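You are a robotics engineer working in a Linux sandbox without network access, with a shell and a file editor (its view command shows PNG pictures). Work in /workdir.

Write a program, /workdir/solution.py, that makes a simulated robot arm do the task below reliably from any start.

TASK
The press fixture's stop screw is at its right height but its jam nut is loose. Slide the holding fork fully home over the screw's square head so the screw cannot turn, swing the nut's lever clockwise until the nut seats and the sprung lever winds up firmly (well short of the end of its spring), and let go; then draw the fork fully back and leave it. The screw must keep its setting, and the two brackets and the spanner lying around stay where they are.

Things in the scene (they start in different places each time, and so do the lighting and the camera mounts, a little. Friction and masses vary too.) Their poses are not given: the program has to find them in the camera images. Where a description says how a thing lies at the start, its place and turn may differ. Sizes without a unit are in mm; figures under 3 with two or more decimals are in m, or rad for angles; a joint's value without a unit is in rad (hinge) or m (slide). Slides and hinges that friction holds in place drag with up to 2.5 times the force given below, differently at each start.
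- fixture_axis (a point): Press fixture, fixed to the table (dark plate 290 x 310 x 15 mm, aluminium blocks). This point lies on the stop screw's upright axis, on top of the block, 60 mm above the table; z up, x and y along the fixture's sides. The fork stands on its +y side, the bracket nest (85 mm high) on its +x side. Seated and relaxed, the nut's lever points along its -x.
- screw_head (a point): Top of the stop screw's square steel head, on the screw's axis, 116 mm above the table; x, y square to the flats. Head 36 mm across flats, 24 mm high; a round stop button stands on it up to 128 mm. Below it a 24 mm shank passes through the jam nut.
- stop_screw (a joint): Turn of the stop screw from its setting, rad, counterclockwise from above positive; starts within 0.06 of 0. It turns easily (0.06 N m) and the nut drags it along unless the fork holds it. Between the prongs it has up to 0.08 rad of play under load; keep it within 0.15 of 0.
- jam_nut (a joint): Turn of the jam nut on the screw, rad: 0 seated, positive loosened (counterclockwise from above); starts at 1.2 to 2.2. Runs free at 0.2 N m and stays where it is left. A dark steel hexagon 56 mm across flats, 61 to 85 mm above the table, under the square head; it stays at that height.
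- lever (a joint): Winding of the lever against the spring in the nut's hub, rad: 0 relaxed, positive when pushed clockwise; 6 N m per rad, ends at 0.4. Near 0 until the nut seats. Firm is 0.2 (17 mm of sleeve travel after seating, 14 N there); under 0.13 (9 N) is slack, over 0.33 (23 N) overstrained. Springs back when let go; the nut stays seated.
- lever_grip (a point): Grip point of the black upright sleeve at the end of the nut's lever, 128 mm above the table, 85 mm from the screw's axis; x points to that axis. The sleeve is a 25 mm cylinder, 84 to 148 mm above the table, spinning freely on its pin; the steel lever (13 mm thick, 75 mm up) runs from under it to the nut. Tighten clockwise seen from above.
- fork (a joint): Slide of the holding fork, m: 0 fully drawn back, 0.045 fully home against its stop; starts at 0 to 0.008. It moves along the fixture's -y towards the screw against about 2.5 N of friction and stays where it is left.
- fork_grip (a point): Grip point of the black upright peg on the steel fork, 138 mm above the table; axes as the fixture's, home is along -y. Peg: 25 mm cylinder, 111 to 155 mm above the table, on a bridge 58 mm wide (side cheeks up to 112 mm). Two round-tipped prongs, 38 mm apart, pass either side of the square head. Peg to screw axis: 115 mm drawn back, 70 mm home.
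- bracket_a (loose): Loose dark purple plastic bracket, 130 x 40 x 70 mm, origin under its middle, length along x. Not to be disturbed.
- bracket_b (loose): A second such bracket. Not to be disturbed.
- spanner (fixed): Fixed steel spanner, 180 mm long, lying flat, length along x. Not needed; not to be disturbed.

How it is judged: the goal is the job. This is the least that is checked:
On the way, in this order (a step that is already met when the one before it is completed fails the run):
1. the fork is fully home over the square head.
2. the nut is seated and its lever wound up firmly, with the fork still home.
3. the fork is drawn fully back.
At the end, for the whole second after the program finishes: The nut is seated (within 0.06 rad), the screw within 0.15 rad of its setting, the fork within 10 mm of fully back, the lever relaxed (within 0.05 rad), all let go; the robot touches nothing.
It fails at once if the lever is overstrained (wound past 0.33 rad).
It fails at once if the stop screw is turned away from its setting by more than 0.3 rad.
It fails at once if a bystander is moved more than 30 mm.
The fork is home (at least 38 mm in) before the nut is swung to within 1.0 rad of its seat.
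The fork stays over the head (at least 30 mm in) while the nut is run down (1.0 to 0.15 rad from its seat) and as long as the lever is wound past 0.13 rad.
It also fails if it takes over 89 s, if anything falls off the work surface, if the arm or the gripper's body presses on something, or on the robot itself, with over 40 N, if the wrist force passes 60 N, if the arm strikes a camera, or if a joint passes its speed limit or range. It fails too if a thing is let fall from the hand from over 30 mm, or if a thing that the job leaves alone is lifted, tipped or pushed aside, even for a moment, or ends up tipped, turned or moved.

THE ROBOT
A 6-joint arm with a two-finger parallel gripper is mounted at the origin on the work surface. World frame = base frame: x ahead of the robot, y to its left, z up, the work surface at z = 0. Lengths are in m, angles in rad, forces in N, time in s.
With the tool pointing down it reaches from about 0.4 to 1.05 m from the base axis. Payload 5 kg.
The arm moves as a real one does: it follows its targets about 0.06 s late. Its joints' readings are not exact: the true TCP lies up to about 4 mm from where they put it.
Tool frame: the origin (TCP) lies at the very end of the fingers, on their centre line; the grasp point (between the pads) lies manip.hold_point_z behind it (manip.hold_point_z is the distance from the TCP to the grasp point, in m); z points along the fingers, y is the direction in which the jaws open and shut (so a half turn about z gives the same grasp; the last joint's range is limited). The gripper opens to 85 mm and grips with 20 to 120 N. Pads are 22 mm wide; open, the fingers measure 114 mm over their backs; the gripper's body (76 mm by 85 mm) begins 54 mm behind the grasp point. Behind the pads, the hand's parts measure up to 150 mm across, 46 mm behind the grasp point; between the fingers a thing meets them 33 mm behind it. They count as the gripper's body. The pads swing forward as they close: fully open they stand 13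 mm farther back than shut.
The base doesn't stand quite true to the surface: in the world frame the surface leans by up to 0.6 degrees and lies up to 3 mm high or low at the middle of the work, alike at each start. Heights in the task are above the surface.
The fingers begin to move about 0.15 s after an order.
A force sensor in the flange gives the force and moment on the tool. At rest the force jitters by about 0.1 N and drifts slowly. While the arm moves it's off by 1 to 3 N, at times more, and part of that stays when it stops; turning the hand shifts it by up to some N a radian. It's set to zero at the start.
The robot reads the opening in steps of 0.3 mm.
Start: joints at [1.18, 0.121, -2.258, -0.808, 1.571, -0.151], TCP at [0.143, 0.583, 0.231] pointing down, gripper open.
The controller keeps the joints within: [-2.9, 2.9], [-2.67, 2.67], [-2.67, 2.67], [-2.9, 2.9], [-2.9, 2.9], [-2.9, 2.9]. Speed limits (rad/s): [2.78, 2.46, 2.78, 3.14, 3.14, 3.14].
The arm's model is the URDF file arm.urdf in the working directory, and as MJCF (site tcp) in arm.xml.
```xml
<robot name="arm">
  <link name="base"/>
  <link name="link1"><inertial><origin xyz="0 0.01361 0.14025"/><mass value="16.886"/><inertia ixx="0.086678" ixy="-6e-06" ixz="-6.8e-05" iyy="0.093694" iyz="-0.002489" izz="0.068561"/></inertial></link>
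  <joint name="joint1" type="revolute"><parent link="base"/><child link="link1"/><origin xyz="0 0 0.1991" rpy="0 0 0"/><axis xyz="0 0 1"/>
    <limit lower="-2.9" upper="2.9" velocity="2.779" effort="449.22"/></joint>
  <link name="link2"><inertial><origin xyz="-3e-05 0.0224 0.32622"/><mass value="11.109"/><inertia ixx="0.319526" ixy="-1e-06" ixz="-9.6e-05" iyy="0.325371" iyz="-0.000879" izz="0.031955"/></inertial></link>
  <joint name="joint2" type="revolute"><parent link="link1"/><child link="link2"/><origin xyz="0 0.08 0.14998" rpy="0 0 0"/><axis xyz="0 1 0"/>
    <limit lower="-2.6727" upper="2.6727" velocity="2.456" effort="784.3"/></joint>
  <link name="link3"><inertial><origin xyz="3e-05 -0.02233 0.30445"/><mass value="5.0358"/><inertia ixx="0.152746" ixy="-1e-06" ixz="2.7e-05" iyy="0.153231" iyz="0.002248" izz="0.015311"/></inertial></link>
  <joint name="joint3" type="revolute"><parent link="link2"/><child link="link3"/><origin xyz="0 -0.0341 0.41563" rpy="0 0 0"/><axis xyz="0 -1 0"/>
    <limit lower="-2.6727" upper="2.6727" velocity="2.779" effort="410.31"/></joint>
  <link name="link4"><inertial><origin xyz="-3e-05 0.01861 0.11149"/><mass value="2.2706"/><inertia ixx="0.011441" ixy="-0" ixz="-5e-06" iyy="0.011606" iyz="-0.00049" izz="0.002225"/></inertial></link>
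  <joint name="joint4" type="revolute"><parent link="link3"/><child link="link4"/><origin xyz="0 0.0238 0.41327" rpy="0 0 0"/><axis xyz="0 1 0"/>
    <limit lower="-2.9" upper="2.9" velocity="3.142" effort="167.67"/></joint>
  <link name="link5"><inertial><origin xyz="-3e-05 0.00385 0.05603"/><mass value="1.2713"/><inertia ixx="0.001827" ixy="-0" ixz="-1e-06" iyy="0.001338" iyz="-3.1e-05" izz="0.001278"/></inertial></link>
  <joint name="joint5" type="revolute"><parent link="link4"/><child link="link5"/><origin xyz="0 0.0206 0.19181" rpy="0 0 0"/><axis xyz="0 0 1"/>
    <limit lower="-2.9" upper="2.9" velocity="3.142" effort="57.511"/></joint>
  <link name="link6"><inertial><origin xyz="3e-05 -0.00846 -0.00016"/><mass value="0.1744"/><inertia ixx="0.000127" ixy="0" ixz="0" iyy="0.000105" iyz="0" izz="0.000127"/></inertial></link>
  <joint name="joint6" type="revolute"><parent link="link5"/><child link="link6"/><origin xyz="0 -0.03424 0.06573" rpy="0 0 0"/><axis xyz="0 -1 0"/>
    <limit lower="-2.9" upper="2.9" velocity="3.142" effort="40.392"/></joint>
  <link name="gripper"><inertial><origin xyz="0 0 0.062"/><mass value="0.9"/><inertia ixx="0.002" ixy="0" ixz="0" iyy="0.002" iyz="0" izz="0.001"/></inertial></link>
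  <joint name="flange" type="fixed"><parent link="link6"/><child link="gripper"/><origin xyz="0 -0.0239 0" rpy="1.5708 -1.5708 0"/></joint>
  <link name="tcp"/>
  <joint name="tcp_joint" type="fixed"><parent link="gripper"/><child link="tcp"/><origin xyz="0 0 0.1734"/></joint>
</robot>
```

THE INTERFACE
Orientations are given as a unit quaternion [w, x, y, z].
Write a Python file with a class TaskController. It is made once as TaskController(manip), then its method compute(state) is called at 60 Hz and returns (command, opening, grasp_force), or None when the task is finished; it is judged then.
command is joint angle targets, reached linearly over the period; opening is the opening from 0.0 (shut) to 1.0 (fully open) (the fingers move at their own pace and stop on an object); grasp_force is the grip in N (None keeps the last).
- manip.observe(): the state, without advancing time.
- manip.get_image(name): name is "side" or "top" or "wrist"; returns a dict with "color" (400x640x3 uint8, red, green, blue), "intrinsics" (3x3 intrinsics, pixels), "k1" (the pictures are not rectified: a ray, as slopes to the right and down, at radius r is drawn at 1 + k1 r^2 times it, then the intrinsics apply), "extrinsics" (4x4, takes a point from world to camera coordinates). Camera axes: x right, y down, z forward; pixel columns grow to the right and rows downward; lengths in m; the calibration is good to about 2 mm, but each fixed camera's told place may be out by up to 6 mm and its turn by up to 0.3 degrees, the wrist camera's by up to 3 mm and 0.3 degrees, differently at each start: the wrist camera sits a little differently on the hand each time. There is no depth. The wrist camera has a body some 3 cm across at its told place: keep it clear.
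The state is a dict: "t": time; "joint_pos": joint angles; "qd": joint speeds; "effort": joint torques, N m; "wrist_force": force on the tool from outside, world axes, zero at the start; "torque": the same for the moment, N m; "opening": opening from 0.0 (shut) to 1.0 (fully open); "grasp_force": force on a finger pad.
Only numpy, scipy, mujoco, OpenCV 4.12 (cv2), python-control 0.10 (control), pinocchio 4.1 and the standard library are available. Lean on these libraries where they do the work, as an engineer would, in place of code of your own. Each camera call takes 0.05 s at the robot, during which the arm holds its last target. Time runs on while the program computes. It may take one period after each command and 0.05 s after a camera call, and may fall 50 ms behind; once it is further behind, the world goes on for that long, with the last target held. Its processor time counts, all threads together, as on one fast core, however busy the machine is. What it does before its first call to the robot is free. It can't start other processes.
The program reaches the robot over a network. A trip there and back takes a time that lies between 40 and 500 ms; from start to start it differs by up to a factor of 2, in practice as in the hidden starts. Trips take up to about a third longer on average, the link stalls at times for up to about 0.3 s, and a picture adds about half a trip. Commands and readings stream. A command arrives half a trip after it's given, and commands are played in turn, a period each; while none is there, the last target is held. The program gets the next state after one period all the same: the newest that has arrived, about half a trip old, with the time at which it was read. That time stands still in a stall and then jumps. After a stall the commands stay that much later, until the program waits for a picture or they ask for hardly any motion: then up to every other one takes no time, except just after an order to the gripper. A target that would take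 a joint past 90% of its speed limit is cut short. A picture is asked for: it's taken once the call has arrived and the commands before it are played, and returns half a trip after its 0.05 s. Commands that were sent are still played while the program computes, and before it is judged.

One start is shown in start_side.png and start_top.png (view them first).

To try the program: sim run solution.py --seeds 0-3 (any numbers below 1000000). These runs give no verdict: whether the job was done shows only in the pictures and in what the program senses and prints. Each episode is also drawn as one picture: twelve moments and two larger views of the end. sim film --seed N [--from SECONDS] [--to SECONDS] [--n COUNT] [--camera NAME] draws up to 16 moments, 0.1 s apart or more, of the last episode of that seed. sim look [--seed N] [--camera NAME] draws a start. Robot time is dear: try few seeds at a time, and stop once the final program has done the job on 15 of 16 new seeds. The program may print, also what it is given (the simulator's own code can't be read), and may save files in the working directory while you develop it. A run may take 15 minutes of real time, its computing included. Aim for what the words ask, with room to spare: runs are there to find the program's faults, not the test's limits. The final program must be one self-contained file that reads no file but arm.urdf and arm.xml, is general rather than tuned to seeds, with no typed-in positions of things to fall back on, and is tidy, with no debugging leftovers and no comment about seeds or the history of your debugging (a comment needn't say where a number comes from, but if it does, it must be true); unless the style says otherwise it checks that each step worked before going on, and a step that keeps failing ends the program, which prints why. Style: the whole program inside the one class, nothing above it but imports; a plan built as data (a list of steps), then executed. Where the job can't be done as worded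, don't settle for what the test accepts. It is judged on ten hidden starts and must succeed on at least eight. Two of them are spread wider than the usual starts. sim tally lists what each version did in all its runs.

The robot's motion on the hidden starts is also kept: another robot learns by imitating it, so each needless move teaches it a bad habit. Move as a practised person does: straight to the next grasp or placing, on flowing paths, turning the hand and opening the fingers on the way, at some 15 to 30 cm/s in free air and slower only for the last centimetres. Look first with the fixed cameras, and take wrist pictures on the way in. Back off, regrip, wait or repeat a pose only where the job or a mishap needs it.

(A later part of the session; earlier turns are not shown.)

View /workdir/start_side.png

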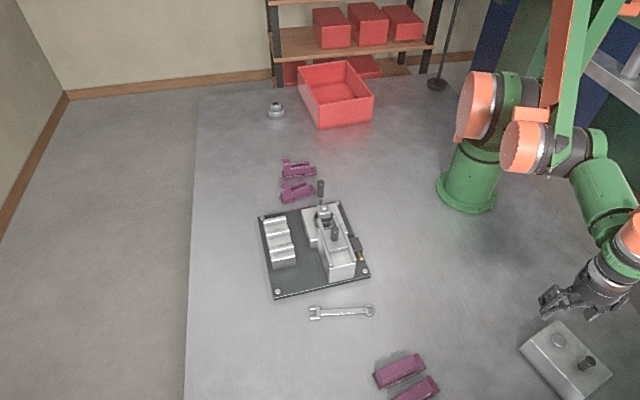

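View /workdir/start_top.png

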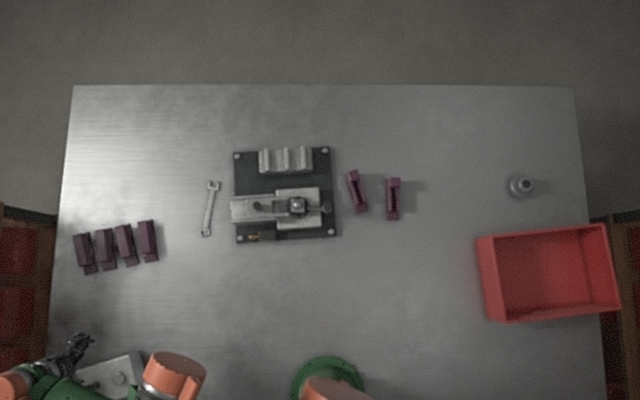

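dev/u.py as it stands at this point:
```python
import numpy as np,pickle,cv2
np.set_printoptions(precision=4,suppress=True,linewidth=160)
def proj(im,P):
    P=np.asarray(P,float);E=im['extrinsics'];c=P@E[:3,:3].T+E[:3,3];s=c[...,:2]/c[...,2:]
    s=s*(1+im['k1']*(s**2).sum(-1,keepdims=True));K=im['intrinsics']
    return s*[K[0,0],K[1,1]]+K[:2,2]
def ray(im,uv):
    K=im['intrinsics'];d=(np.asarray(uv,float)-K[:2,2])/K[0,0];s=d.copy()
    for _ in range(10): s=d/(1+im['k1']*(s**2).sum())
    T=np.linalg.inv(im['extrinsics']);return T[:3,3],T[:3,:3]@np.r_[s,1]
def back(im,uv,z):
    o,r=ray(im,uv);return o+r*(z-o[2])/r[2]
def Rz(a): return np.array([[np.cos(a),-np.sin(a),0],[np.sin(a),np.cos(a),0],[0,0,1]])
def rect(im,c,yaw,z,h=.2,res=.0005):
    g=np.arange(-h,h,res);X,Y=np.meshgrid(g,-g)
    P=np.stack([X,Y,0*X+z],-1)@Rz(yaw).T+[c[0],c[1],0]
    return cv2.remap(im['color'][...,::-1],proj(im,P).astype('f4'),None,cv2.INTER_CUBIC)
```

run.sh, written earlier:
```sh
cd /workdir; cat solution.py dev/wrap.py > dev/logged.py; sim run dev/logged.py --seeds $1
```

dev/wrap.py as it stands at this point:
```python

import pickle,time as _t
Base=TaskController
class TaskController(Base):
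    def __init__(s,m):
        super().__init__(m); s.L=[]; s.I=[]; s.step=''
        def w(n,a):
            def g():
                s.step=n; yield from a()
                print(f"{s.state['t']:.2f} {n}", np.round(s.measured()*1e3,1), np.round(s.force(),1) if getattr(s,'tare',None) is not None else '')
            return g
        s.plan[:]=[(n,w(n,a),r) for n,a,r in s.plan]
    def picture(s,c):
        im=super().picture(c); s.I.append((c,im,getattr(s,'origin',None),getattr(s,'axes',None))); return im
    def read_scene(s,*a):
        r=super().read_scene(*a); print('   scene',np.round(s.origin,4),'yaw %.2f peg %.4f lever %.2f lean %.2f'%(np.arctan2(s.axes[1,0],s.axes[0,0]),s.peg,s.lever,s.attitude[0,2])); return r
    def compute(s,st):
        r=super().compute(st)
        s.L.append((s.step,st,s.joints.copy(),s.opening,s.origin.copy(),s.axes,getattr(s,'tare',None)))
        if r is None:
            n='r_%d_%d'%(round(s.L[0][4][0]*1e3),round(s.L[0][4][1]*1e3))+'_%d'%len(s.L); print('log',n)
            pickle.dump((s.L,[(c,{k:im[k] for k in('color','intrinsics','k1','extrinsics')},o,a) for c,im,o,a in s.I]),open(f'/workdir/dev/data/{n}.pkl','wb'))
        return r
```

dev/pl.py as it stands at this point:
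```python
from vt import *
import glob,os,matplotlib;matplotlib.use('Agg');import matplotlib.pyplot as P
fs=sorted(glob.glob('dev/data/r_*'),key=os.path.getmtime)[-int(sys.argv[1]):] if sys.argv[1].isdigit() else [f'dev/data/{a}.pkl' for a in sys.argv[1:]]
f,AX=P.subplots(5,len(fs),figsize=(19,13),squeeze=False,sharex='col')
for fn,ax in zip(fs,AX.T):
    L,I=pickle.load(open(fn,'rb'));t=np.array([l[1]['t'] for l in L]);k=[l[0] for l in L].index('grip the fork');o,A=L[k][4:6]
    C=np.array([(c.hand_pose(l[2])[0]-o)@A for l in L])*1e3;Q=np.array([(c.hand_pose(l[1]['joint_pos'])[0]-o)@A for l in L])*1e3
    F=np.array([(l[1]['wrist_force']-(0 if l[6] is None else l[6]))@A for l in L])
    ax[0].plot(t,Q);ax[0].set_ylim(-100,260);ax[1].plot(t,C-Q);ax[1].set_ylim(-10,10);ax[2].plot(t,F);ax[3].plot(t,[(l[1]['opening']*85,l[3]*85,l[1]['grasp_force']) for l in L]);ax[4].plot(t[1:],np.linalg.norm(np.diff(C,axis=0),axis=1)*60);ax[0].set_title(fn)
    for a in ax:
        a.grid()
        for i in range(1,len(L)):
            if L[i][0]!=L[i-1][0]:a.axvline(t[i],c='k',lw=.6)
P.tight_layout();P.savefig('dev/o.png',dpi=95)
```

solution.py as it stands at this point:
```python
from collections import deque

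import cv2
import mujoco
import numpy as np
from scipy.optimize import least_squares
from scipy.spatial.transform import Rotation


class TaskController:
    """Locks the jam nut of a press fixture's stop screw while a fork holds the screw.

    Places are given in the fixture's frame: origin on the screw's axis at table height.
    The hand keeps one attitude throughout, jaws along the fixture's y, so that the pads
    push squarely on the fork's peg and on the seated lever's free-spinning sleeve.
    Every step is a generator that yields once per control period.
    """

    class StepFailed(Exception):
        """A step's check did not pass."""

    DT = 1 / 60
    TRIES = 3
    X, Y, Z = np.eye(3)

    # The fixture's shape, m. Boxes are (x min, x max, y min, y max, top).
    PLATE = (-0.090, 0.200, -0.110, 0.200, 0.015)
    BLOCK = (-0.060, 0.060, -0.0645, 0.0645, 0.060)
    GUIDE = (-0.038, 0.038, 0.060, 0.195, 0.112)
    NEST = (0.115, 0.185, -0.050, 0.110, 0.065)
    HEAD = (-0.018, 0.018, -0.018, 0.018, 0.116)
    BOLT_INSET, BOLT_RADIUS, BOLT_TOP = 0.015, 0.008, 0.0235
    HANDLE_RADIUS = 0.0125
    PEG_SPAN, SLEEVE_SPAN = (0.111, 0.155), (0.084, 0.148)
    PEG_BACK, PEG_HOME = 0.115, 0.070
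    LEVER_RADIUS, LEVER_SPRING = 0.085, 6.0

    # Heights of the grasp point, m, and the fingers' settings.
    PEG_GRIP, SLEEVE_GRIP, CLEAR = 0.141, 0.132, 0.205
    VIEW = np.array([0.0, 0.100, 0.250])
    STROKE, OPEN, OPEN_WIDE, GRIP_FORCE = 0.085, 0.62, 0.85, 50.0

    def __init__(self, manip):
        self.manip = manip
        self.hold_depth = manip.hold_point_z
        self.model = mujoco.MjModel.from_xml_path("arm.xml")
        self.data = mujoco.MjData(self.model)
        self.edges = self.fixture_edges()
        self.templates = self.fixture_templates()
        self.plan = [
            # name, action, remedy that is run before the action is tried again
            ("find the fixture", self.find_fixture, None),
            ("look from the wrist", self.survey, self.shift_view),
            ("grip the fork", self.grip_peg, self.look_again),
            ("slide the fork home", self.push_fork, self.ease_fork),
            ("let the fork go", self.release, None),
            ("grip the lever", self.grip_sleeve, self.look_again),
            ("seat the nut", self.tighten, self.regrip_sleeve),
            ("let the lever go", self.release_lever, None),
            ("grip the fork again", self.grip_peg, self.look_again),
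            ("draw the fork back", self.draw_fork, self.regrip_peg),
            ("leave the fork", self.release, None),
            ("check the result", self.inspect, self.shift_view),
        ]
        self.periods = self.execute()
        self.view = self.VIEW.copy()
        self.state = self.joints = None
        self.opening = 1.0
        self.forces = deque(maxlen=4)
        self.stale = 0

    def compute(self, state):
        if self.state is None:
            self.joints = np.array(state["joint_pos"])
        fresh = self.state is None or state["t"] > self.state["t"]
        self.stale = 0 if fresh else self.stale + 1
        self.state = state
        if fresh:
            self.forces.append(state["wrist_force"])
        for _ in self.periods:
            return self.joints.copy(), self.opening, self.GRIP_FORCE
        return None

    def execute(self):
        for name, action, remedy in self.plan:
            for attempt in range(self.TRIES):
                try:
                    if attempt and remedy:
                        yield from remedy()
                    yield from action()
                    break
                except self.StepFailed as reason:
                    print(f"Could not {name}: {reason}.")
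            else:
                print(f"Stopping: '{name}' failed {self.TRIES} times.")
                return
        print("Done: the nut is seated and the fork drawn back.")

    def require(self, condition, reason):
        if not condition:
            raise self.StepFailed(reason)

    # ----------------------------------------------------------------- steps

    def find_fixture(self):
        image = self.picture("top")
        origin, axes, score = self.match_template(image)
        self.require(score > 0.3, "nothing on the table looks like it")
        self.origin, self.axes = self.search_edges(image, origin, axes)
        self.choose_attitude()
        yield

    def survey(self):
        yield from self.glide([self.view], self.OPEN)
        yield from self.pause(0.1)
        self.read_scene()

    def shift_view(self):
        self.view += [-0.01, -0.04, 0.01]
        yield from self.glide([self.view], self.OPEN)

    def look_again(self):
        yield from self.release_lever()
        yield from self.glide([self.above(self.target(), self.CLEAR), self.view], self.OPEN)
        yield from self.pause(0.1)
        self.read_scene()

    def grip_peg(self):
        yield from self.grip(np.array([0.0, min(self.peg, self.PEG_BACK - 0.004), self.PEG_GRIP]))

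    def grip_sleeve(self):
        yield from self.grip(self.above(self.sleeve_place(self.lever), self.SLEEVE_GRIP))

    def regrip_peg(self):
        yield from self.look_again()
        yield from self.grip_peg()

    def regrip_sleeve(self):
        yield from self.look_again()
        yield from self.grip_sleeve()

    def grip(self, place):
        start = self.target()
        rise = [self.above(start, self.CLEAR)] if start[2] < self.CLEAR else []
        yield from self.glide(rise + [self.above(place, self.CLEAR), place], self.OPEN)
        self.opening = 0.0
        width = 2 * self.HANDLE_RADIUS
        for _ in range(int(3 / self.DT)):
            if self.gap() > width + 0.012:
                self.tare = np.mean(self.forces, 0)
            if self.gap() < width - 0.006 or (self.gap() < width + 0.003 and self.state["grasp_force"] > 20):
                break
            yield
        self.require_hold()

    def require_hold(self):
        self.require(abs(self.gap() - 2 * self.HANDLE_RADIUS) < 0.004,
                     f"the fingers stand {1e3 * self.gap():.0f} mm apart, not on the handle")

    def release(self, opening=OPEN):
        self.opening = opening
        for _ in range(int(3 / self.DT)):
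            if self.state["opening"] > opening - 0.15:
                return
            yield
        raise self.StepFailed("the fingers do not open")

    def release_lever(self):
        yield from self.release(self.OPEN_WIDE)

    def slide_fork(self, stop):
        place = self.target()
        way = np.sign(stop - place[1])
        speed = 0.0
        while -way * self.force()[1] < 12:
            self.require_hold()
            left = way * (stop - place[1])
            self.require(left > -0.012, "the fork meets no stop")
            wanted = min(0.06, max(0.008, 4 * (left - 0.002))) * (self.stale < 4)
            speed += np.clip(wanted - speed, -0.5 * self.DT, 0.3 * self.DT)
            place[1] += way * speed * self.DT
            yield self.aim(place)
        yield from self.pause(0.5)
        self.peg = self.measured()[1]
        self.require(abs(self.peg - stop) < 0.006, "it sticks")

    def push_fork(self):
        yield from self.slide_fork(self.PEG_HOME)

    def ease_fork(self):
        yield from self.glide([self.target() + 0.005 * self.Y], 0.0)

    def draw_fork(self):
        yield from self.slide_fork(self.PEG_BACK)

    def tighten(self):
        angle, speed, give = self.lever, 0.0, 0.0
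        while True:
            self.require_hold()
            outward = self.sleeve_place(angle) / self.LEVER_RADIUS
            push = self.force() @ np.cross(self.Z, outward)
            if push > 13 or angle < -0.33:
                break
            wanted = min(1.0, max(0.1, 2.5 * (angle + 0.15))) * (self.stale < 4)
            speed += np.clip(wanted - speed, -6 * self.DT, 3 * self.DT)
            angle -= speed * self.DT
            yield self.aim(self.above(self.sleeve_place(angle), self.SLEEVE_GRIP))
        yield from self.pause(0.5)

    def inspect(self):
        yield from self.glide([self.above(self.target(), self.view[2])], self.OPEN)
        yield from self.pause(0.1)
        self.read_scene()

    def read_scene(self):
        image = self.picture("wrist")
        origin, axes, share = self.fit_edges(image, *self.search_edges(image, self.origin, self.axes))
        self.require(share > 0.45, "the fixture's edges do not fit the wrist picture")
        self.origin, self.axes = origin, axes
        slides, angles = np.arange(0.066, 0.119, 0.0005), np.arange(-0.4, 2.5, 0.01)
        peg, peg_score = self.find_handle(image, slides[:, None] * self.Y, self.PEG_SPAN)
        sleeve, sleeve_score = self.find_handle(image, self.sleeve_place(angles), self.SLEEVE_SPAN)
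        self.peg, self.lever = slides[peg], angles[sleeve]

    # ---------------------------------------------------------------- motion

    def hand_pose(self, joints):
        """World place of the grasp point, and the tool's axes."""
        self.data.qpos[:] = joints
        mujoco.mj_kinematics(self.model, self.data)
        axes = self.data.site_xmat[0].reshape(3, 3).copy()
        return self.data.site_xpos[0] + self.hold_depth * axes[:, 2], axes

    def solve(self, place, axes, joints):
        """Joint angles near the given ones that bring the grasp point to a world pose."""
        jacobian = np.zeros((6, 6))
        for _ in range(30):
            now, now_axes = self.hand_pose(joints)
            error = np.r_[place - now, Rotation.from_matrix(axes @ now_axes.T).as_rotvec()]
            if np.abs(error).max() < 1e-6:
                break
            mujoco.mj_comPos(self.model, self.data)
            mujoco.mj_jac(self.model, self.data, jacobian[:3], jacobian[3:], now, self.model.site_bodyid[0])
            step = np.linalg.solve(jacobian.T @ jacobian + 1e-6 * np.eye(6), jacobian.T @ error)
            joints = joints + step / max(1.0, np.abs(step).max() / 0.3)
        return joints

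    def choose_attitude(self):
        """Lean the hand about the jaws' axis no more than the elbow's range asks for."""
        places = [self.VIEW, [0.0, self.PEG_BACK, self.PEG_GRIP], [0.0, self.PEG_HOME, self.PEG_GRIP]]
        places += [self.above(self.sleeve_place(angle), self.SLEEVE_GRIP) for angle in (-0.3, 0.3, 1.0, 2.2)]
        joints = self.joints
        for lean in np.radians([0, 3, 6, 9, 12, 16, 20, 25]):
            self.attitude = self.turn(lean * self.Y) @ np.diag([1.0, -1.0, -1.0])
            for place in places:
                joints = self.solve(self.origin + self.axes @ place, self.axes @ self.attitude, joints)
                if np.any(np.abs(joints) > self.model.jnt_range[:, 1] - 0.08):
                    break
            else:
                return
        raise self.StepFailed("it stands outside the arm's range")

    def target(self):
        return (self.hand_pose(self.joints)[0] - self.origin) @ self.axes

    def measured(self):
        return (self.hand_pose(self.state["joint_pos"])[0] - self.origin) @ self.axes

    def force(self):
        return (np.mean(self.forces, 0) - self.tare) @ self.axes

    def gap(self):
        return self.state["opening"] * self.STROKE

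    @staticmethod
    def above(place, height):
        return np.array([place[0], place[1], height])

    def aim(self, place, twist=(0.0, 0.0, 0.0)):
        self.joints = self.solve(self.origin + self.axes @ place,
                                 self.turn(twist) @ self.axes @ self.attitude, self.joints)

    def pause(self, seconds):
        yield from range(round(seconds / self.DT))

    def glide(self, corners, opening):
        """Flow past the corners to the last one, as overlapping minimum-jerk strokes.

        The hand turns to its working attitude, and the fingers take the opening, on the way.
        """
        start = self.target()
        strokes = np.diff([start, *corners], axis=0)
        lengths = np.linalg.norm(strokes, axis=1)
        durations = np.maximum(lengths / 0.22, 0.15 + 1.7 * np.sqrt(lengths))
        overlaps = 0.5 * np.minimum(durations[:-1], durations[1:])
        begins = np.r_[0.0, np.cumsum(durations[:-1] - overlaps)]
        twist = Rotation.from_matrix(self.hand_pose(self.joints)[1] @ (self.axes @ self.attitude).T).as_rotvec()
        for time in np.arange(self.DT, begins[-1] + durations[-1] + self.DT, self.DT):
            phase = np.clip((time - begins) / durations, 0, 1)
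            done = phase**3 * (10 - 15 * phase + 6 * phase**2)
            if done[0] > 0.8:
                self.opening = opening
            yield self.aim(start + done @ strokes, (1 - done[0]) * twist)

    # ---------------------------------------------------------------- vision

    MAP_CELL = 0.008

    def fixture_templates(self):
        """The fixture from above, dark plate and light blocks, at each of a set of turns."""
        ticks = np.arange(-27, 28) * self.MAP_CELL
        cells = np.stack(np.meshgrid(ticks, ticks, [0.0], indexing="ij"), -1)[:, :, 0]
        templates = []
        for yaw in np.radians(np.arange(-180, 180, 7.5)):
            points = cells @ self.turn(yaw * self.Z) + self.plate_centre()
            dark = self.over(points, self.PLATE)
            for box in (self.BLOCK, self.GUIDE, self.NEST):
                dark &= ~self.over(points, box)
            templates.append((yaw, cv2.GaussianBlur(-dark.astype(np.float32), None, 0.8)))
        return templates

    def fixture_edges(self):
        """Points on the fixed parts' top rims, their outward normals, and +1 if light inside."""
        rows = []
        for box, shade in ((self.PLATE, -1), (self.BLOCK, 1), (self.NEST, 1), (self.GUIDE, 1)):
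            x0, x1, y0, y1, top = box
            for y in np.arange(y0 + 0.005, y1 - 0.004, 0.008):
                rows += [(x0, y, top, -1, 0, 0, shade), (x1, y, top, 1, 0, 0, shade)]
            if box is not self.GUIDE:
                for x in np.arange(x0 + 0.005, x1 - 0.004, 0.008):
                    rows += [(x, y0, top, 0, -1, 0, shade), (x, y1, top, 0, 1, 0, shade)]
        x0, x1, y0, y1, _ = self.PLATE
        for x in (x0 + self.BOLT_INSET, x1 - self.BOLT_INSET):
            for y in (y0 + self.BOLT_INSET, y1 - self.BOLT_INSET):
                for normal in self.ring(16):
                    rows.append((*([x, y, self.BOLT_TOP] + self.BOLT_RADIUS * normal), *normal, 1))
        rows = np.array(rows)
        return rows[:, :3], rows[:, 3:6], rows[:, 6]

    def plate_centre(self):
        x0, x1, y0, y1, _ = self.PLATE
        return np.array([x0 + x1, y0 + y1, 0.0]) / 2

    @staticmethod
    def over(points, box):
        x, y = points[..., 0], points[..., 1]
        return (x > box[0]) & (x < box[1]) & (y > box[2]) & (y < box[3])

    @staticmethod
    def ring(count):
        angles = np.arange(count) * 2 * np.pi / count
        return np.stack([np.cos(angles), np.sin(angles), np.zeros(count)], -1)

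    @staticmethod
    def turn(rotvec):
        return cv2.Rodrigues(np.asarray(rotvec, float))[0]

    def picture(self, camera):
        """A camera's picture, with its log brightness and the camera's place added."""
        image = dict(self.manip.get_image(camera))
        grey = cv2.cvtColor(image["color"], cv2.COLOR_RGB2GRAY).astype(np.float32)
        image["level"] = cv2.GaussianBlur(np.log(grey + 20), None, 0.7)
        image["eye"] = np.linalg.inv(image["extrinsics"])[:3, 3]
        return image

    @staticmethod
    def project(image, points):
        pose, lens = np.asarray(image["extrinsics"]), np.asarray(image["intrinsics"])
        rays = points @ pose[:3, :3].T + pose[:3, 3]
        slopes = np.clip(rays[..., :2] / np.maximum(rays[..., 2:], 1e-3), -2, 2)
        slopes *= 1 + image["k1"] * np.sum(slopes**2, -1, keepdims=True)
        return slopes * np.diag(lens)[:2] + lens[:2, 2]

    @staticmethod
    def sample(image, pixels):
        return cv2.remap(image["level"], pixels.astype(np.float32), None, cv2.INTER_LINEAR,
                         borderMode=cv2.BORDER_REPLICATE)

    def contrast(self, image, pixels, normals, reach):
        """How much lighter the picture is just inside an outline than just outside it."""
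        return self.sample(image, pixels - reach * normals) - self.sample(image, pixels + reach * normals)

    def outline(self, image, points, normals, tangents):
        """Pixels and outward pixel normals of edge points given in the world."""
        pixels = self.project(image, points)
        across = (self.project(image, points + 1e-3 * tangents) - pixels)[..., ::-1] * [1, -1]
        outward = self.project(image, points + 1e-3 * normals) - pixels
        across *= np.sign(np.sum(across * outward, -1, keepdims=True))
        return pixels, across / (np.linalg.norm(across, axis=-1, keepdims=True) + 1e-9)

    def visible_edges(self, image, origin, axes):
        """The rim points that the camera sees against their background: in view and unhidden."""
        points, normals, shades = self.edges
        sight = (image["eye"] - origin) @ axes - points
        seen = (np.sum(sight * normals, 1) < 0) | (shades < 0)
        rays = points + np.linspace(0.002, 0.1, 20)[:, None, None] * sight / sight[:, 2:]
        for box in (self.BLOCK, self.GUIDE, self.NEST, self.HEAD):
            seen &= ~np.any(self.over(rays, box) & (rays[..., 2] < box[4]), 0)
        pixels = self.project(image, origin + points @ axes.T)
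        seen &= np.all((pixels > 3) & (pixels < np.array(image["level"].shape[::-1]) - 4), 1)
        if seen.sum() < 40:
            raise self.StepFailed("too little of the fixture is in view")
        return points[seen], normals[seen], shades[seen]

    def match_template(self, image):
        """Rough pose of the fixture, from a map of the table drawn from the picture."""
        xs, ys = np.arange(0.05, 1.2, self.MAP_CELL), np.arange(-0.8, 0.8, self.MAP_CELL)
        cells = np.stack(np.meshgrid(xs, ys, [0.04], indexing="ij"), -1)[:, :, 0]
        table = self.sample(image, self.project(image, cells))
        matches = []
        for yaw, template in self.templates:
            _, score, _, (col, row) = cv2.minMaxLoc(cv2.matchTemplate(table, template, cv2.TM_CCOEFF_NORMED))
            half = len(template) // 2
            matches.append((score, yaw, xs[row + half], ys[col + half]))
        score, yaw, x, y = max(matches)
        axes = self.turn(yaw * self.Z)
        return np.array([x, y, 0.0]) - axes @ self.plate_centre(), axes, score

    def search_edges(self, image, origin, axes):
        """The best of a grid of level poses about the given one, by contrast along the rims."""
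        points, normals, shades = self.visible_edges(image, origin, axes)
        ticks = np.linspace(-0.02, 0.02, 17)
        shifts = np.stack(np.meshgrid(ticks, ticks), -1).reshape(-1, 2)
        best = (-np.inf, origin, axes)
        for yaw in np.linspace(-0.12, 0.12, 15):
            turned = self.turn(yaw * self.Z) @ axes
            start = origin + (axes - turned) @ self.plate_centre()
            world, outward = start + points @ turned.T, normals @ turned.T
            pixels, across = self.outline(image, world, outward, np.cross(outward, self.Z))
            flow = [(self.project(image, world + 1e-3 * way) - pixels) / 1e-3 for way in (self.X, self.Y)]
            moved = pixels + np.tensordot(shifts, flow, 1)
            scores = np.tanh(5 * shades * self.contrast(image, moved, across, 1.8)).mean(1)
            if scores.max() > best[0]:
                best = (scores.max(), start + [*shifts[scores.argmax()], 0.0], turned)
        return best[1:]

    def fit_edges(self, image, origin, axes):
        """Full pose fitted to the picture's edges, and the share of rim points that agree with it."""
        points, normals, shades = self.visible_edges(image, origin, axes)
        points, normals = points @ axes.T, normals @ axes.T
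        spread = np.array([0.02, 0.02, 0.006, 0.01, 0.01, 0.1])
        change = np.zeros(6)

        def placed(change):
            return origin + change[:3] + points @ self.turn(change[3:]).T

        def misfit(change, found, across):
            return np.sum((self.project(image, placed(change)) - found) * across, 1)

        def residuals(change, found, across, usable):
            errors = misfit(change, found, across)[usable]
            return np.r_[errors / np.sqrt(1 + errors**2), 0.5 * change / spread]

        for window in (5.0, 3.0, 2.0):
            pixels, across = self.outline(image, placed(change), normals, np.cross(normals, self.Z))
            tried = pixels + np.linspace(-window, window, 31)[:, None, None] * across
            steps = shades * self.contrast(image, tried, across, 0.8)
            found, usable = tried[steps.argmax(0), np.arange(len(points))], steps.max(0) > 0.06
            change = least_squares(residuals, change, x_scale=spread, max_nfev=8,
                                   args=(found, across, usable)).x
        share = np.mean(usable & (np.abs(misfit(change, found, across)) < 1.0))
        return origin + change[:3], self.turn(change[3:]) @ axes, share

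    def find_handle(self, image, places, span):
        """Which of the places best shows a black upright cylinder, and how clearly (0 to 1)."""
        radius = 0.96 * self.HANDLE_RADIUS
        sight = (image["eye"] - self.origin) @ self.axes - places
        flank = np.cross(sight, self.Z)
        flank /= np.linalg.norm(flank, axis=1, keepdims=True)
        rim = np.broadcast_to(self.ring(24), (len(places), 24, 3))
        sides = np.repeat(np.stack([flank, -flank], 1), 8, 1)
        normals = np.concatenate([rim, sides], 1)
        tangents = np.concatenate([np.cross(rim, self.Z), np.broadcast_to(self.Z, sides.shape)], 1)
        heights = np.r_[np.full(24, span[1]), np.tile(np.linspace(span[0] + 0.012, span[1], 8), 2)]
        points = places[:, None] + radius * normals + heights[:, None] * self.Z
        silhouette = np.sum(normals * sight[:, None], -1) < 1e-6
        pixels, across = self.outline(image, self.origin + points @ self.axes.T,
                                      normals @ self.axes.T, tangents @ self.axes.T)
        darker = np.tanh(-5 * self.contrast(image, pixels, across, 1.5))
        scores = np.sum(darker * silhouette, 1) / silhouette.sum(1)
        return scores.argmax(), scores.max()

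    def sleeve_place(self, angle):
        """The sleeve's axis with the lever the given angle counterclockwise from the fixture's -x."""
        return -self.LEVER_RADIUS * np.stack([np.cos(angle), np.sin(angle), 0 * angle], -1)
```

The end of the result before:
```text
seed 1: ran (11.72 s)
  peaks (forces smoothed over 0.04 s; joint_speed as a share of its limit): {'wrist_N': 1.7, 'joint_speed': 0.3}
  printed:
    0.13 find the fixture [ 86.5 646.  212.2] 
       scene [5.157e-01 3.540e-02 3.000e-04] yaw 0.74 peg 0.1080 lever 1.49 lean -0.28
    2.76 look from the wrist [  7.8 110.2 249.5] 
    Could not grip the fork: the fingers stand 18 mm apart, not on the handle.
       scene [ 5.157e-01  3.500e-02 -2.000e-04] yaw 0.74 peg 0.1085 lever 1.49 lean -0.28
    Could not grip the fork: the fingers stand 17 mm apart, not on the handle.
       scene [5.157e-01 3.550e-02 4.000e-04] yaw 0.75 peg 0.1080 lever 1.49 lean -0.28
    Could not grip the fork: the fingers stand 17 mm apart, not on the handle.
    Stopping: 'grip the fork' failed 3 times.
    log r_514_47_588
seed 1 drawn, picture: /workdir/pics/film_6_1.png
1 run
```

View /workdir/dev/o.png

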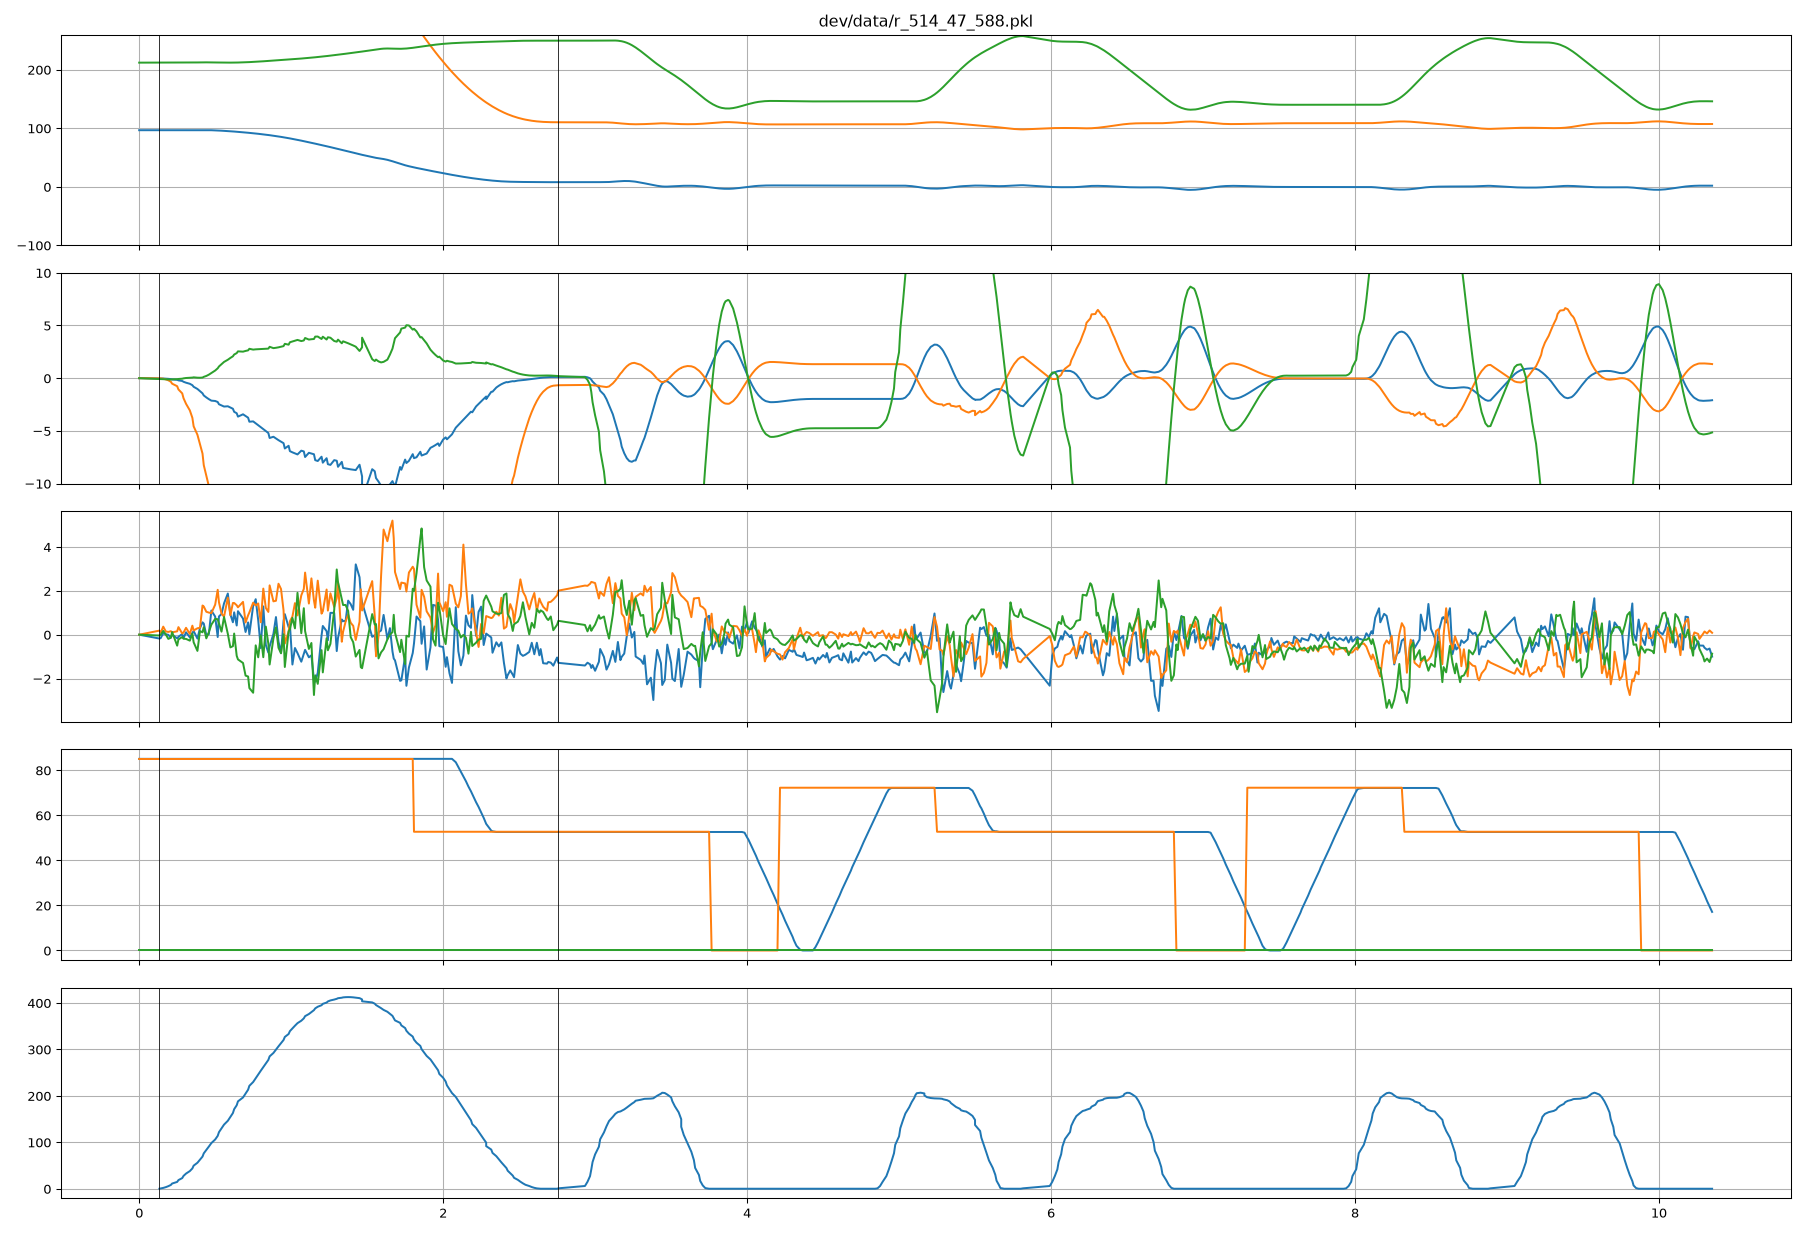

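```bash
cd /workdir; sed -i 's/site_xpos\[0\] + self.hold_depth/site_xpos[0] - self.hold_depth/' solution.py; cat > dev/j.py <<'E'
from u import *
import sys,matplotlib;matplotlib.use('Agg');import matplotlib.pyplot as P
L,I=pickle.load(open(f'dev/data/{sys.argv[1]}.pkl','rb'));t=np.array([l[1]['t'] for l in L]);C=np.array([l[2] for l in L]);g=lambda k:np.array([l[1][k] for l in L]);Q=g('joint_pos')
f,ax=P.subplots(4,3,figsize=(20,13),sharex=True)
for j in range(4):
    ax[j,0].plot(t,np.interp(t-.13,t,C[:,j])-Q[:,j]);ax[j,1].plot(t,g('qd')[:,j],t[1:],np.diff(C[:,j])*60);ax[j,2].plot(t,g('effort')[:,j])
for a in ax.ravel():a.grid();a.set_xlim(float(sys.argv[2]),float(sys.argv[3]))
P.tight_layout();P.savefig('dev/o.png',dpi=90)
E
python3 dev/j.py r_514_47_588 0 8.2
```

View /workdir/dev/o.png

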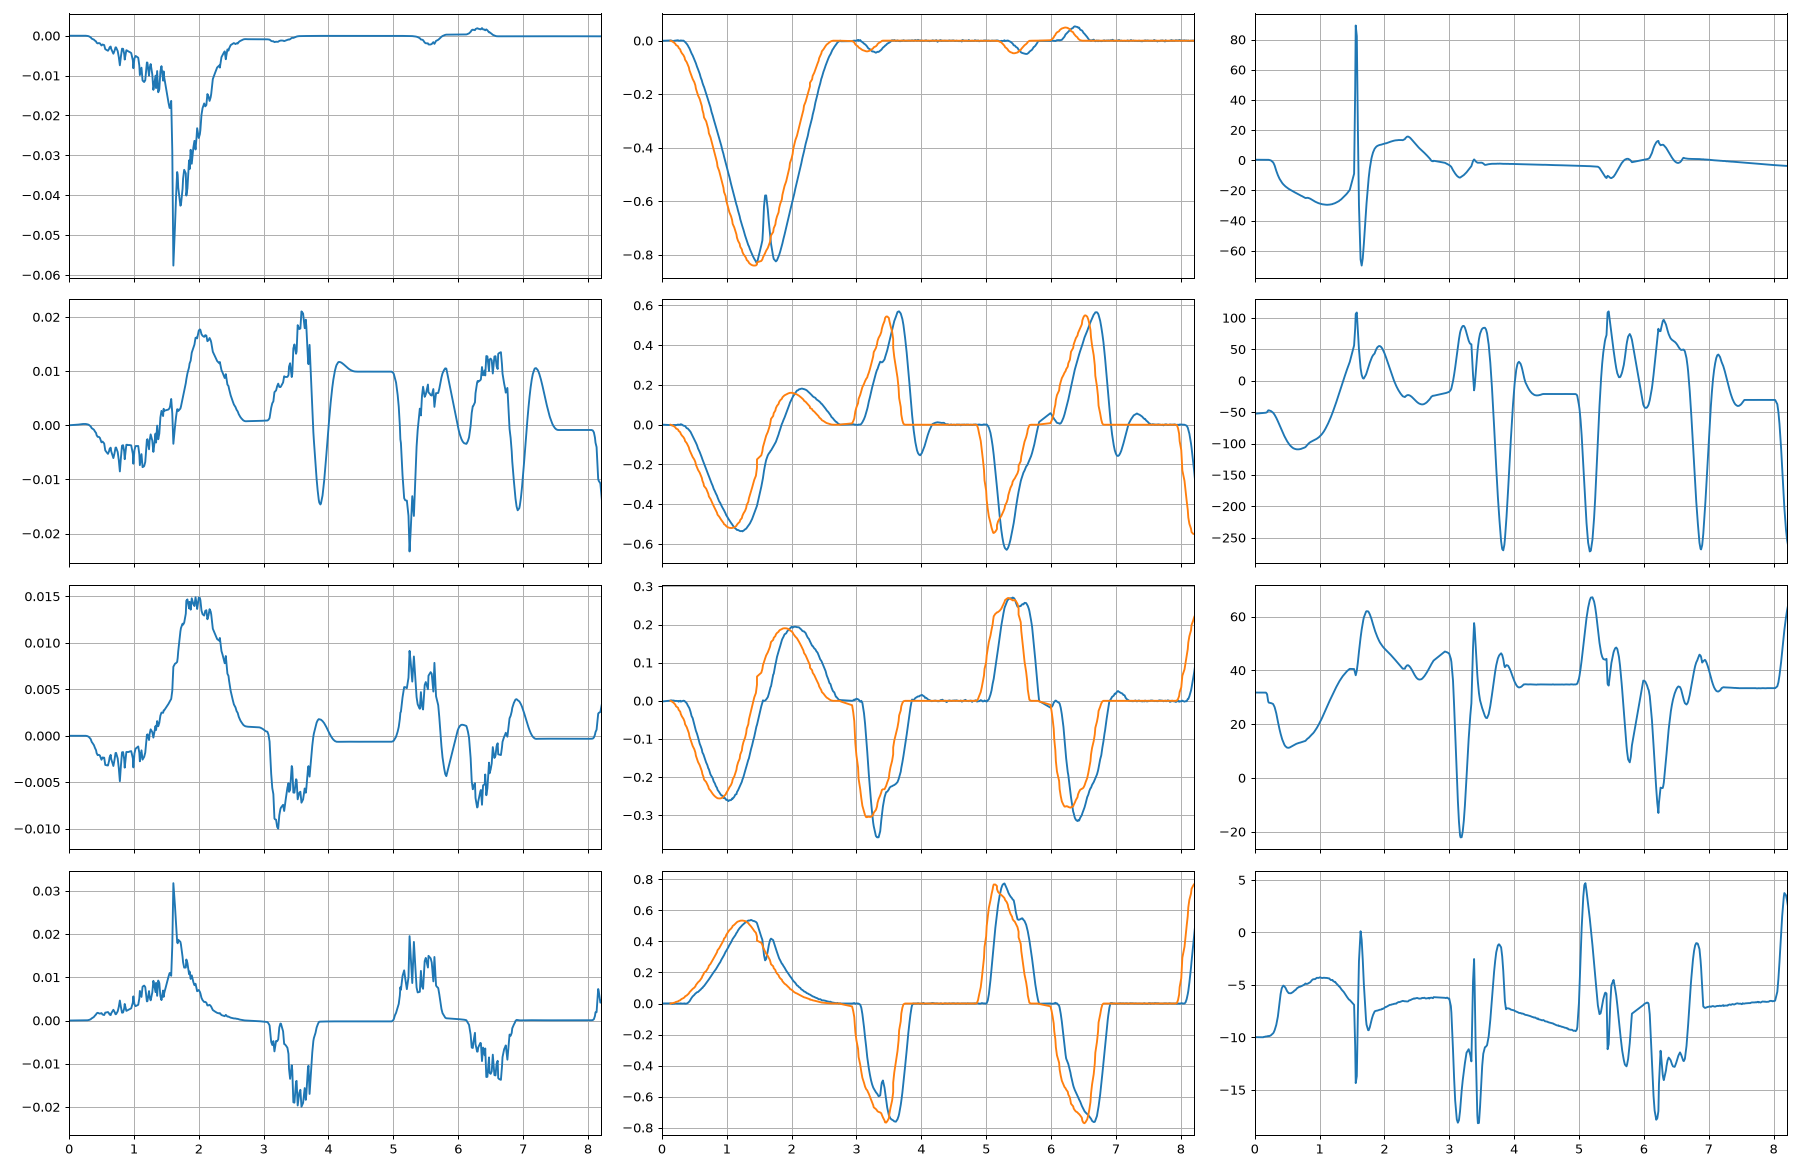

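```bash
cd /workdir; python3 - <<'E'
s=open('solution.py').read()
a=s.index('        durations = np.maximum(lengths');b=s.index('        twist = Rotation')
s=s[:a]+'''        ramps = np.minimum(0.1 + 1.3 * np.sqrt(lengths), 0.75)
        cruises = np.maximum(lengths / self.SPEED, ramps)
        overlaps = np.minimum(ramps[:-1], ramps[1:])
        begins = np.r_[0.0, np.cumsum((cruises + ramps)[:-1] - overlaps)]

        def run_up(time):
            phase = np.clip(time / ramps, 0, 1)
            return ramps * phase**3 * (1 - phase / 2) + np.maximum(time - ramps, 0)

'''+s[b:]
s=s.replace('begins[-1] + durations[-1] +','begins[-1] + cruises[-1] + ramps[-1] +').replace('''            phase = np.clip((time - begins) / durations, 0, 1)
            done = phase**3 * (10 - 15 * phase + 6 * phase**2)
''','''            done = (run_up(time - begins) - run_up(time - begins - cruises)) / cruises
''').replace("    TRIES = 3\n","    TRIES = 3\n    SPEED = 0.28\n").replace('minimum-jerk','smooth')
open('solution.py','w').write(s)
E
sh dev/run.sh 1; python3 dev/pl.py 1
```

View /workdir/dev/o.png

```text
seed 1: stopped at 6.38 s: the force at the wrist passed 60 N (6.38 s)
  peaks (forces smoothed over 0.04 s; joint_speed as a share of its limit): {'wrist_N': 60.1, 'joint_speed': 0.22}
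  printed:
    0.13 find the fixture [ 86.5 646.1 249.6] 
       scene [ 0.5156  0.035  -0.    ] yaw 0.74 peg 0.1085 lever 1.49 lean -0.28
    2.97 look from the wrist [  7.6 110.7 249.7] 
    4.78 grip the fork [  0.8 108.  143.4] [ 0.3 -0.4  6.5]
seed 1 drawn, picture: /workdir/pics/film_7_1.png
1 run
```

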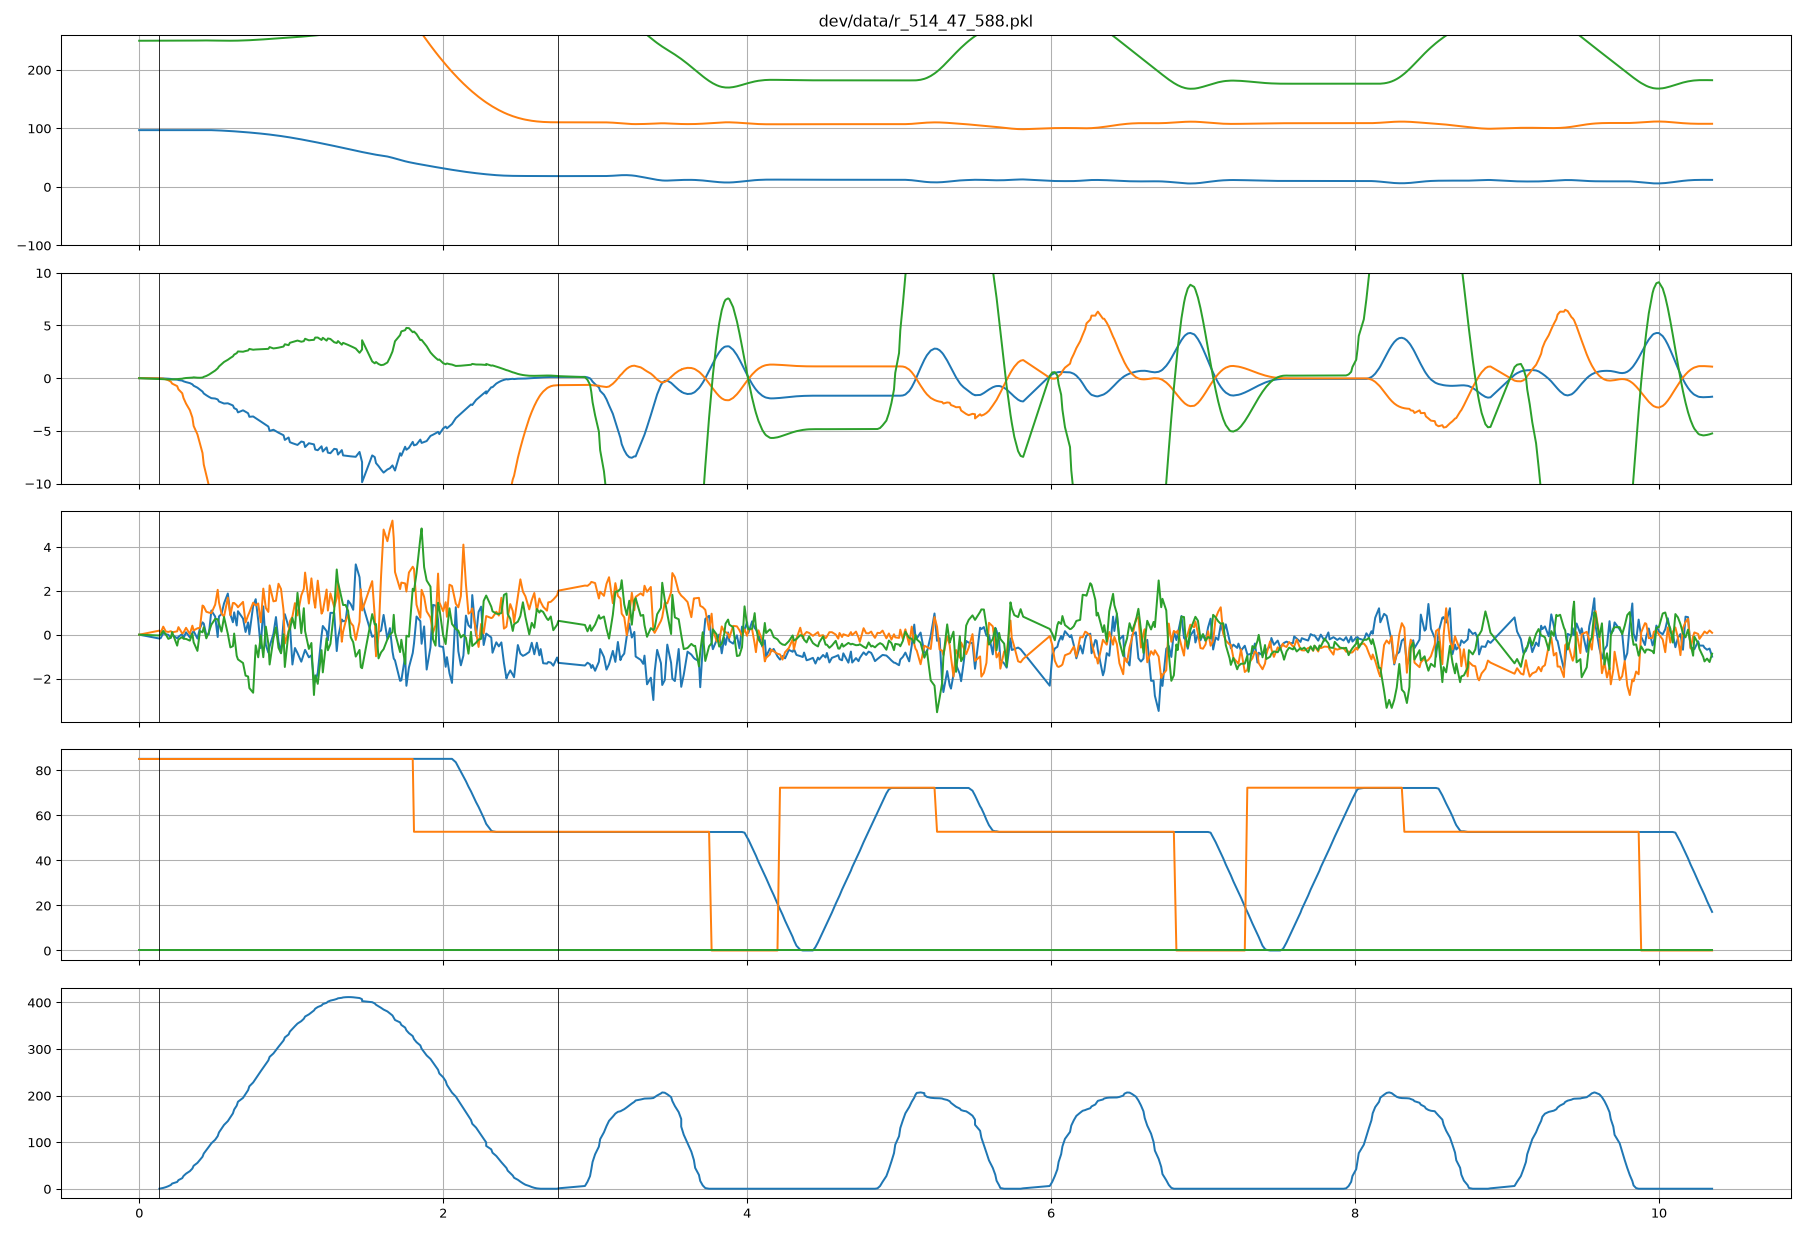

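```bash
cd /workdir; python3 - <<'E'
s=open('dev/wrap.py').read()
s=s[:s.index('    def compute')]+'''    def compute(s,st):
        r=super().compute(st)
        if not hasattr(s,'f'):
            n='r_%d_%d_%d'%(round(s.origin[0]*1e3),round(s.origin[1]*1e3),len(os.listdir('/workdir/dev/data'))); print('log',n); s.f=open(f'/workdir/dev/data/{n}.pkl','wb')
        while s.I:
            c,im,o,a=s.I.pop(0); pickle.dump((c,{k:im[k] for k in('color','intrinsics','k1','extrinsics')},o,a),s.f)
        pickle.dump((s.step,st,s.joints.copy(),s.opening,s.origin.copy(),s.axes,getattr(s,'tare',None)),s.f); s.f.flush()
        return r
'''
open('dev/wrap.py','w').write(s.replace('import pickle,','import os,pickle,'))
open('dev/u.py','a').write('''
def load(fn):
    R=[];f=open(fn,'rb')
    try:
        while 1:R.append(pickle.load(f))
    except EOFError:pass
    return R[0] if len(R)==1 else ([r for r in R if len(r)==7],[r for r in R if len(r)==4])
''')
E
sed -i "s/L,I=pickle.load(open(fn,'rb'))/L,I=load(fn)/" dev/pl.py; sed -i "s/L,I=pickle.load(open(\(f'[^']*'\),'rb'))/L,I=load(\1)/" dev/j.py; sim film --seed 1 --from 4.4 --to 6.4 --n 9 --camera wrist
```

```text
picture: /workdir/pics/part_0_1.png
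```

View /workdir/pics/part_0_1.png

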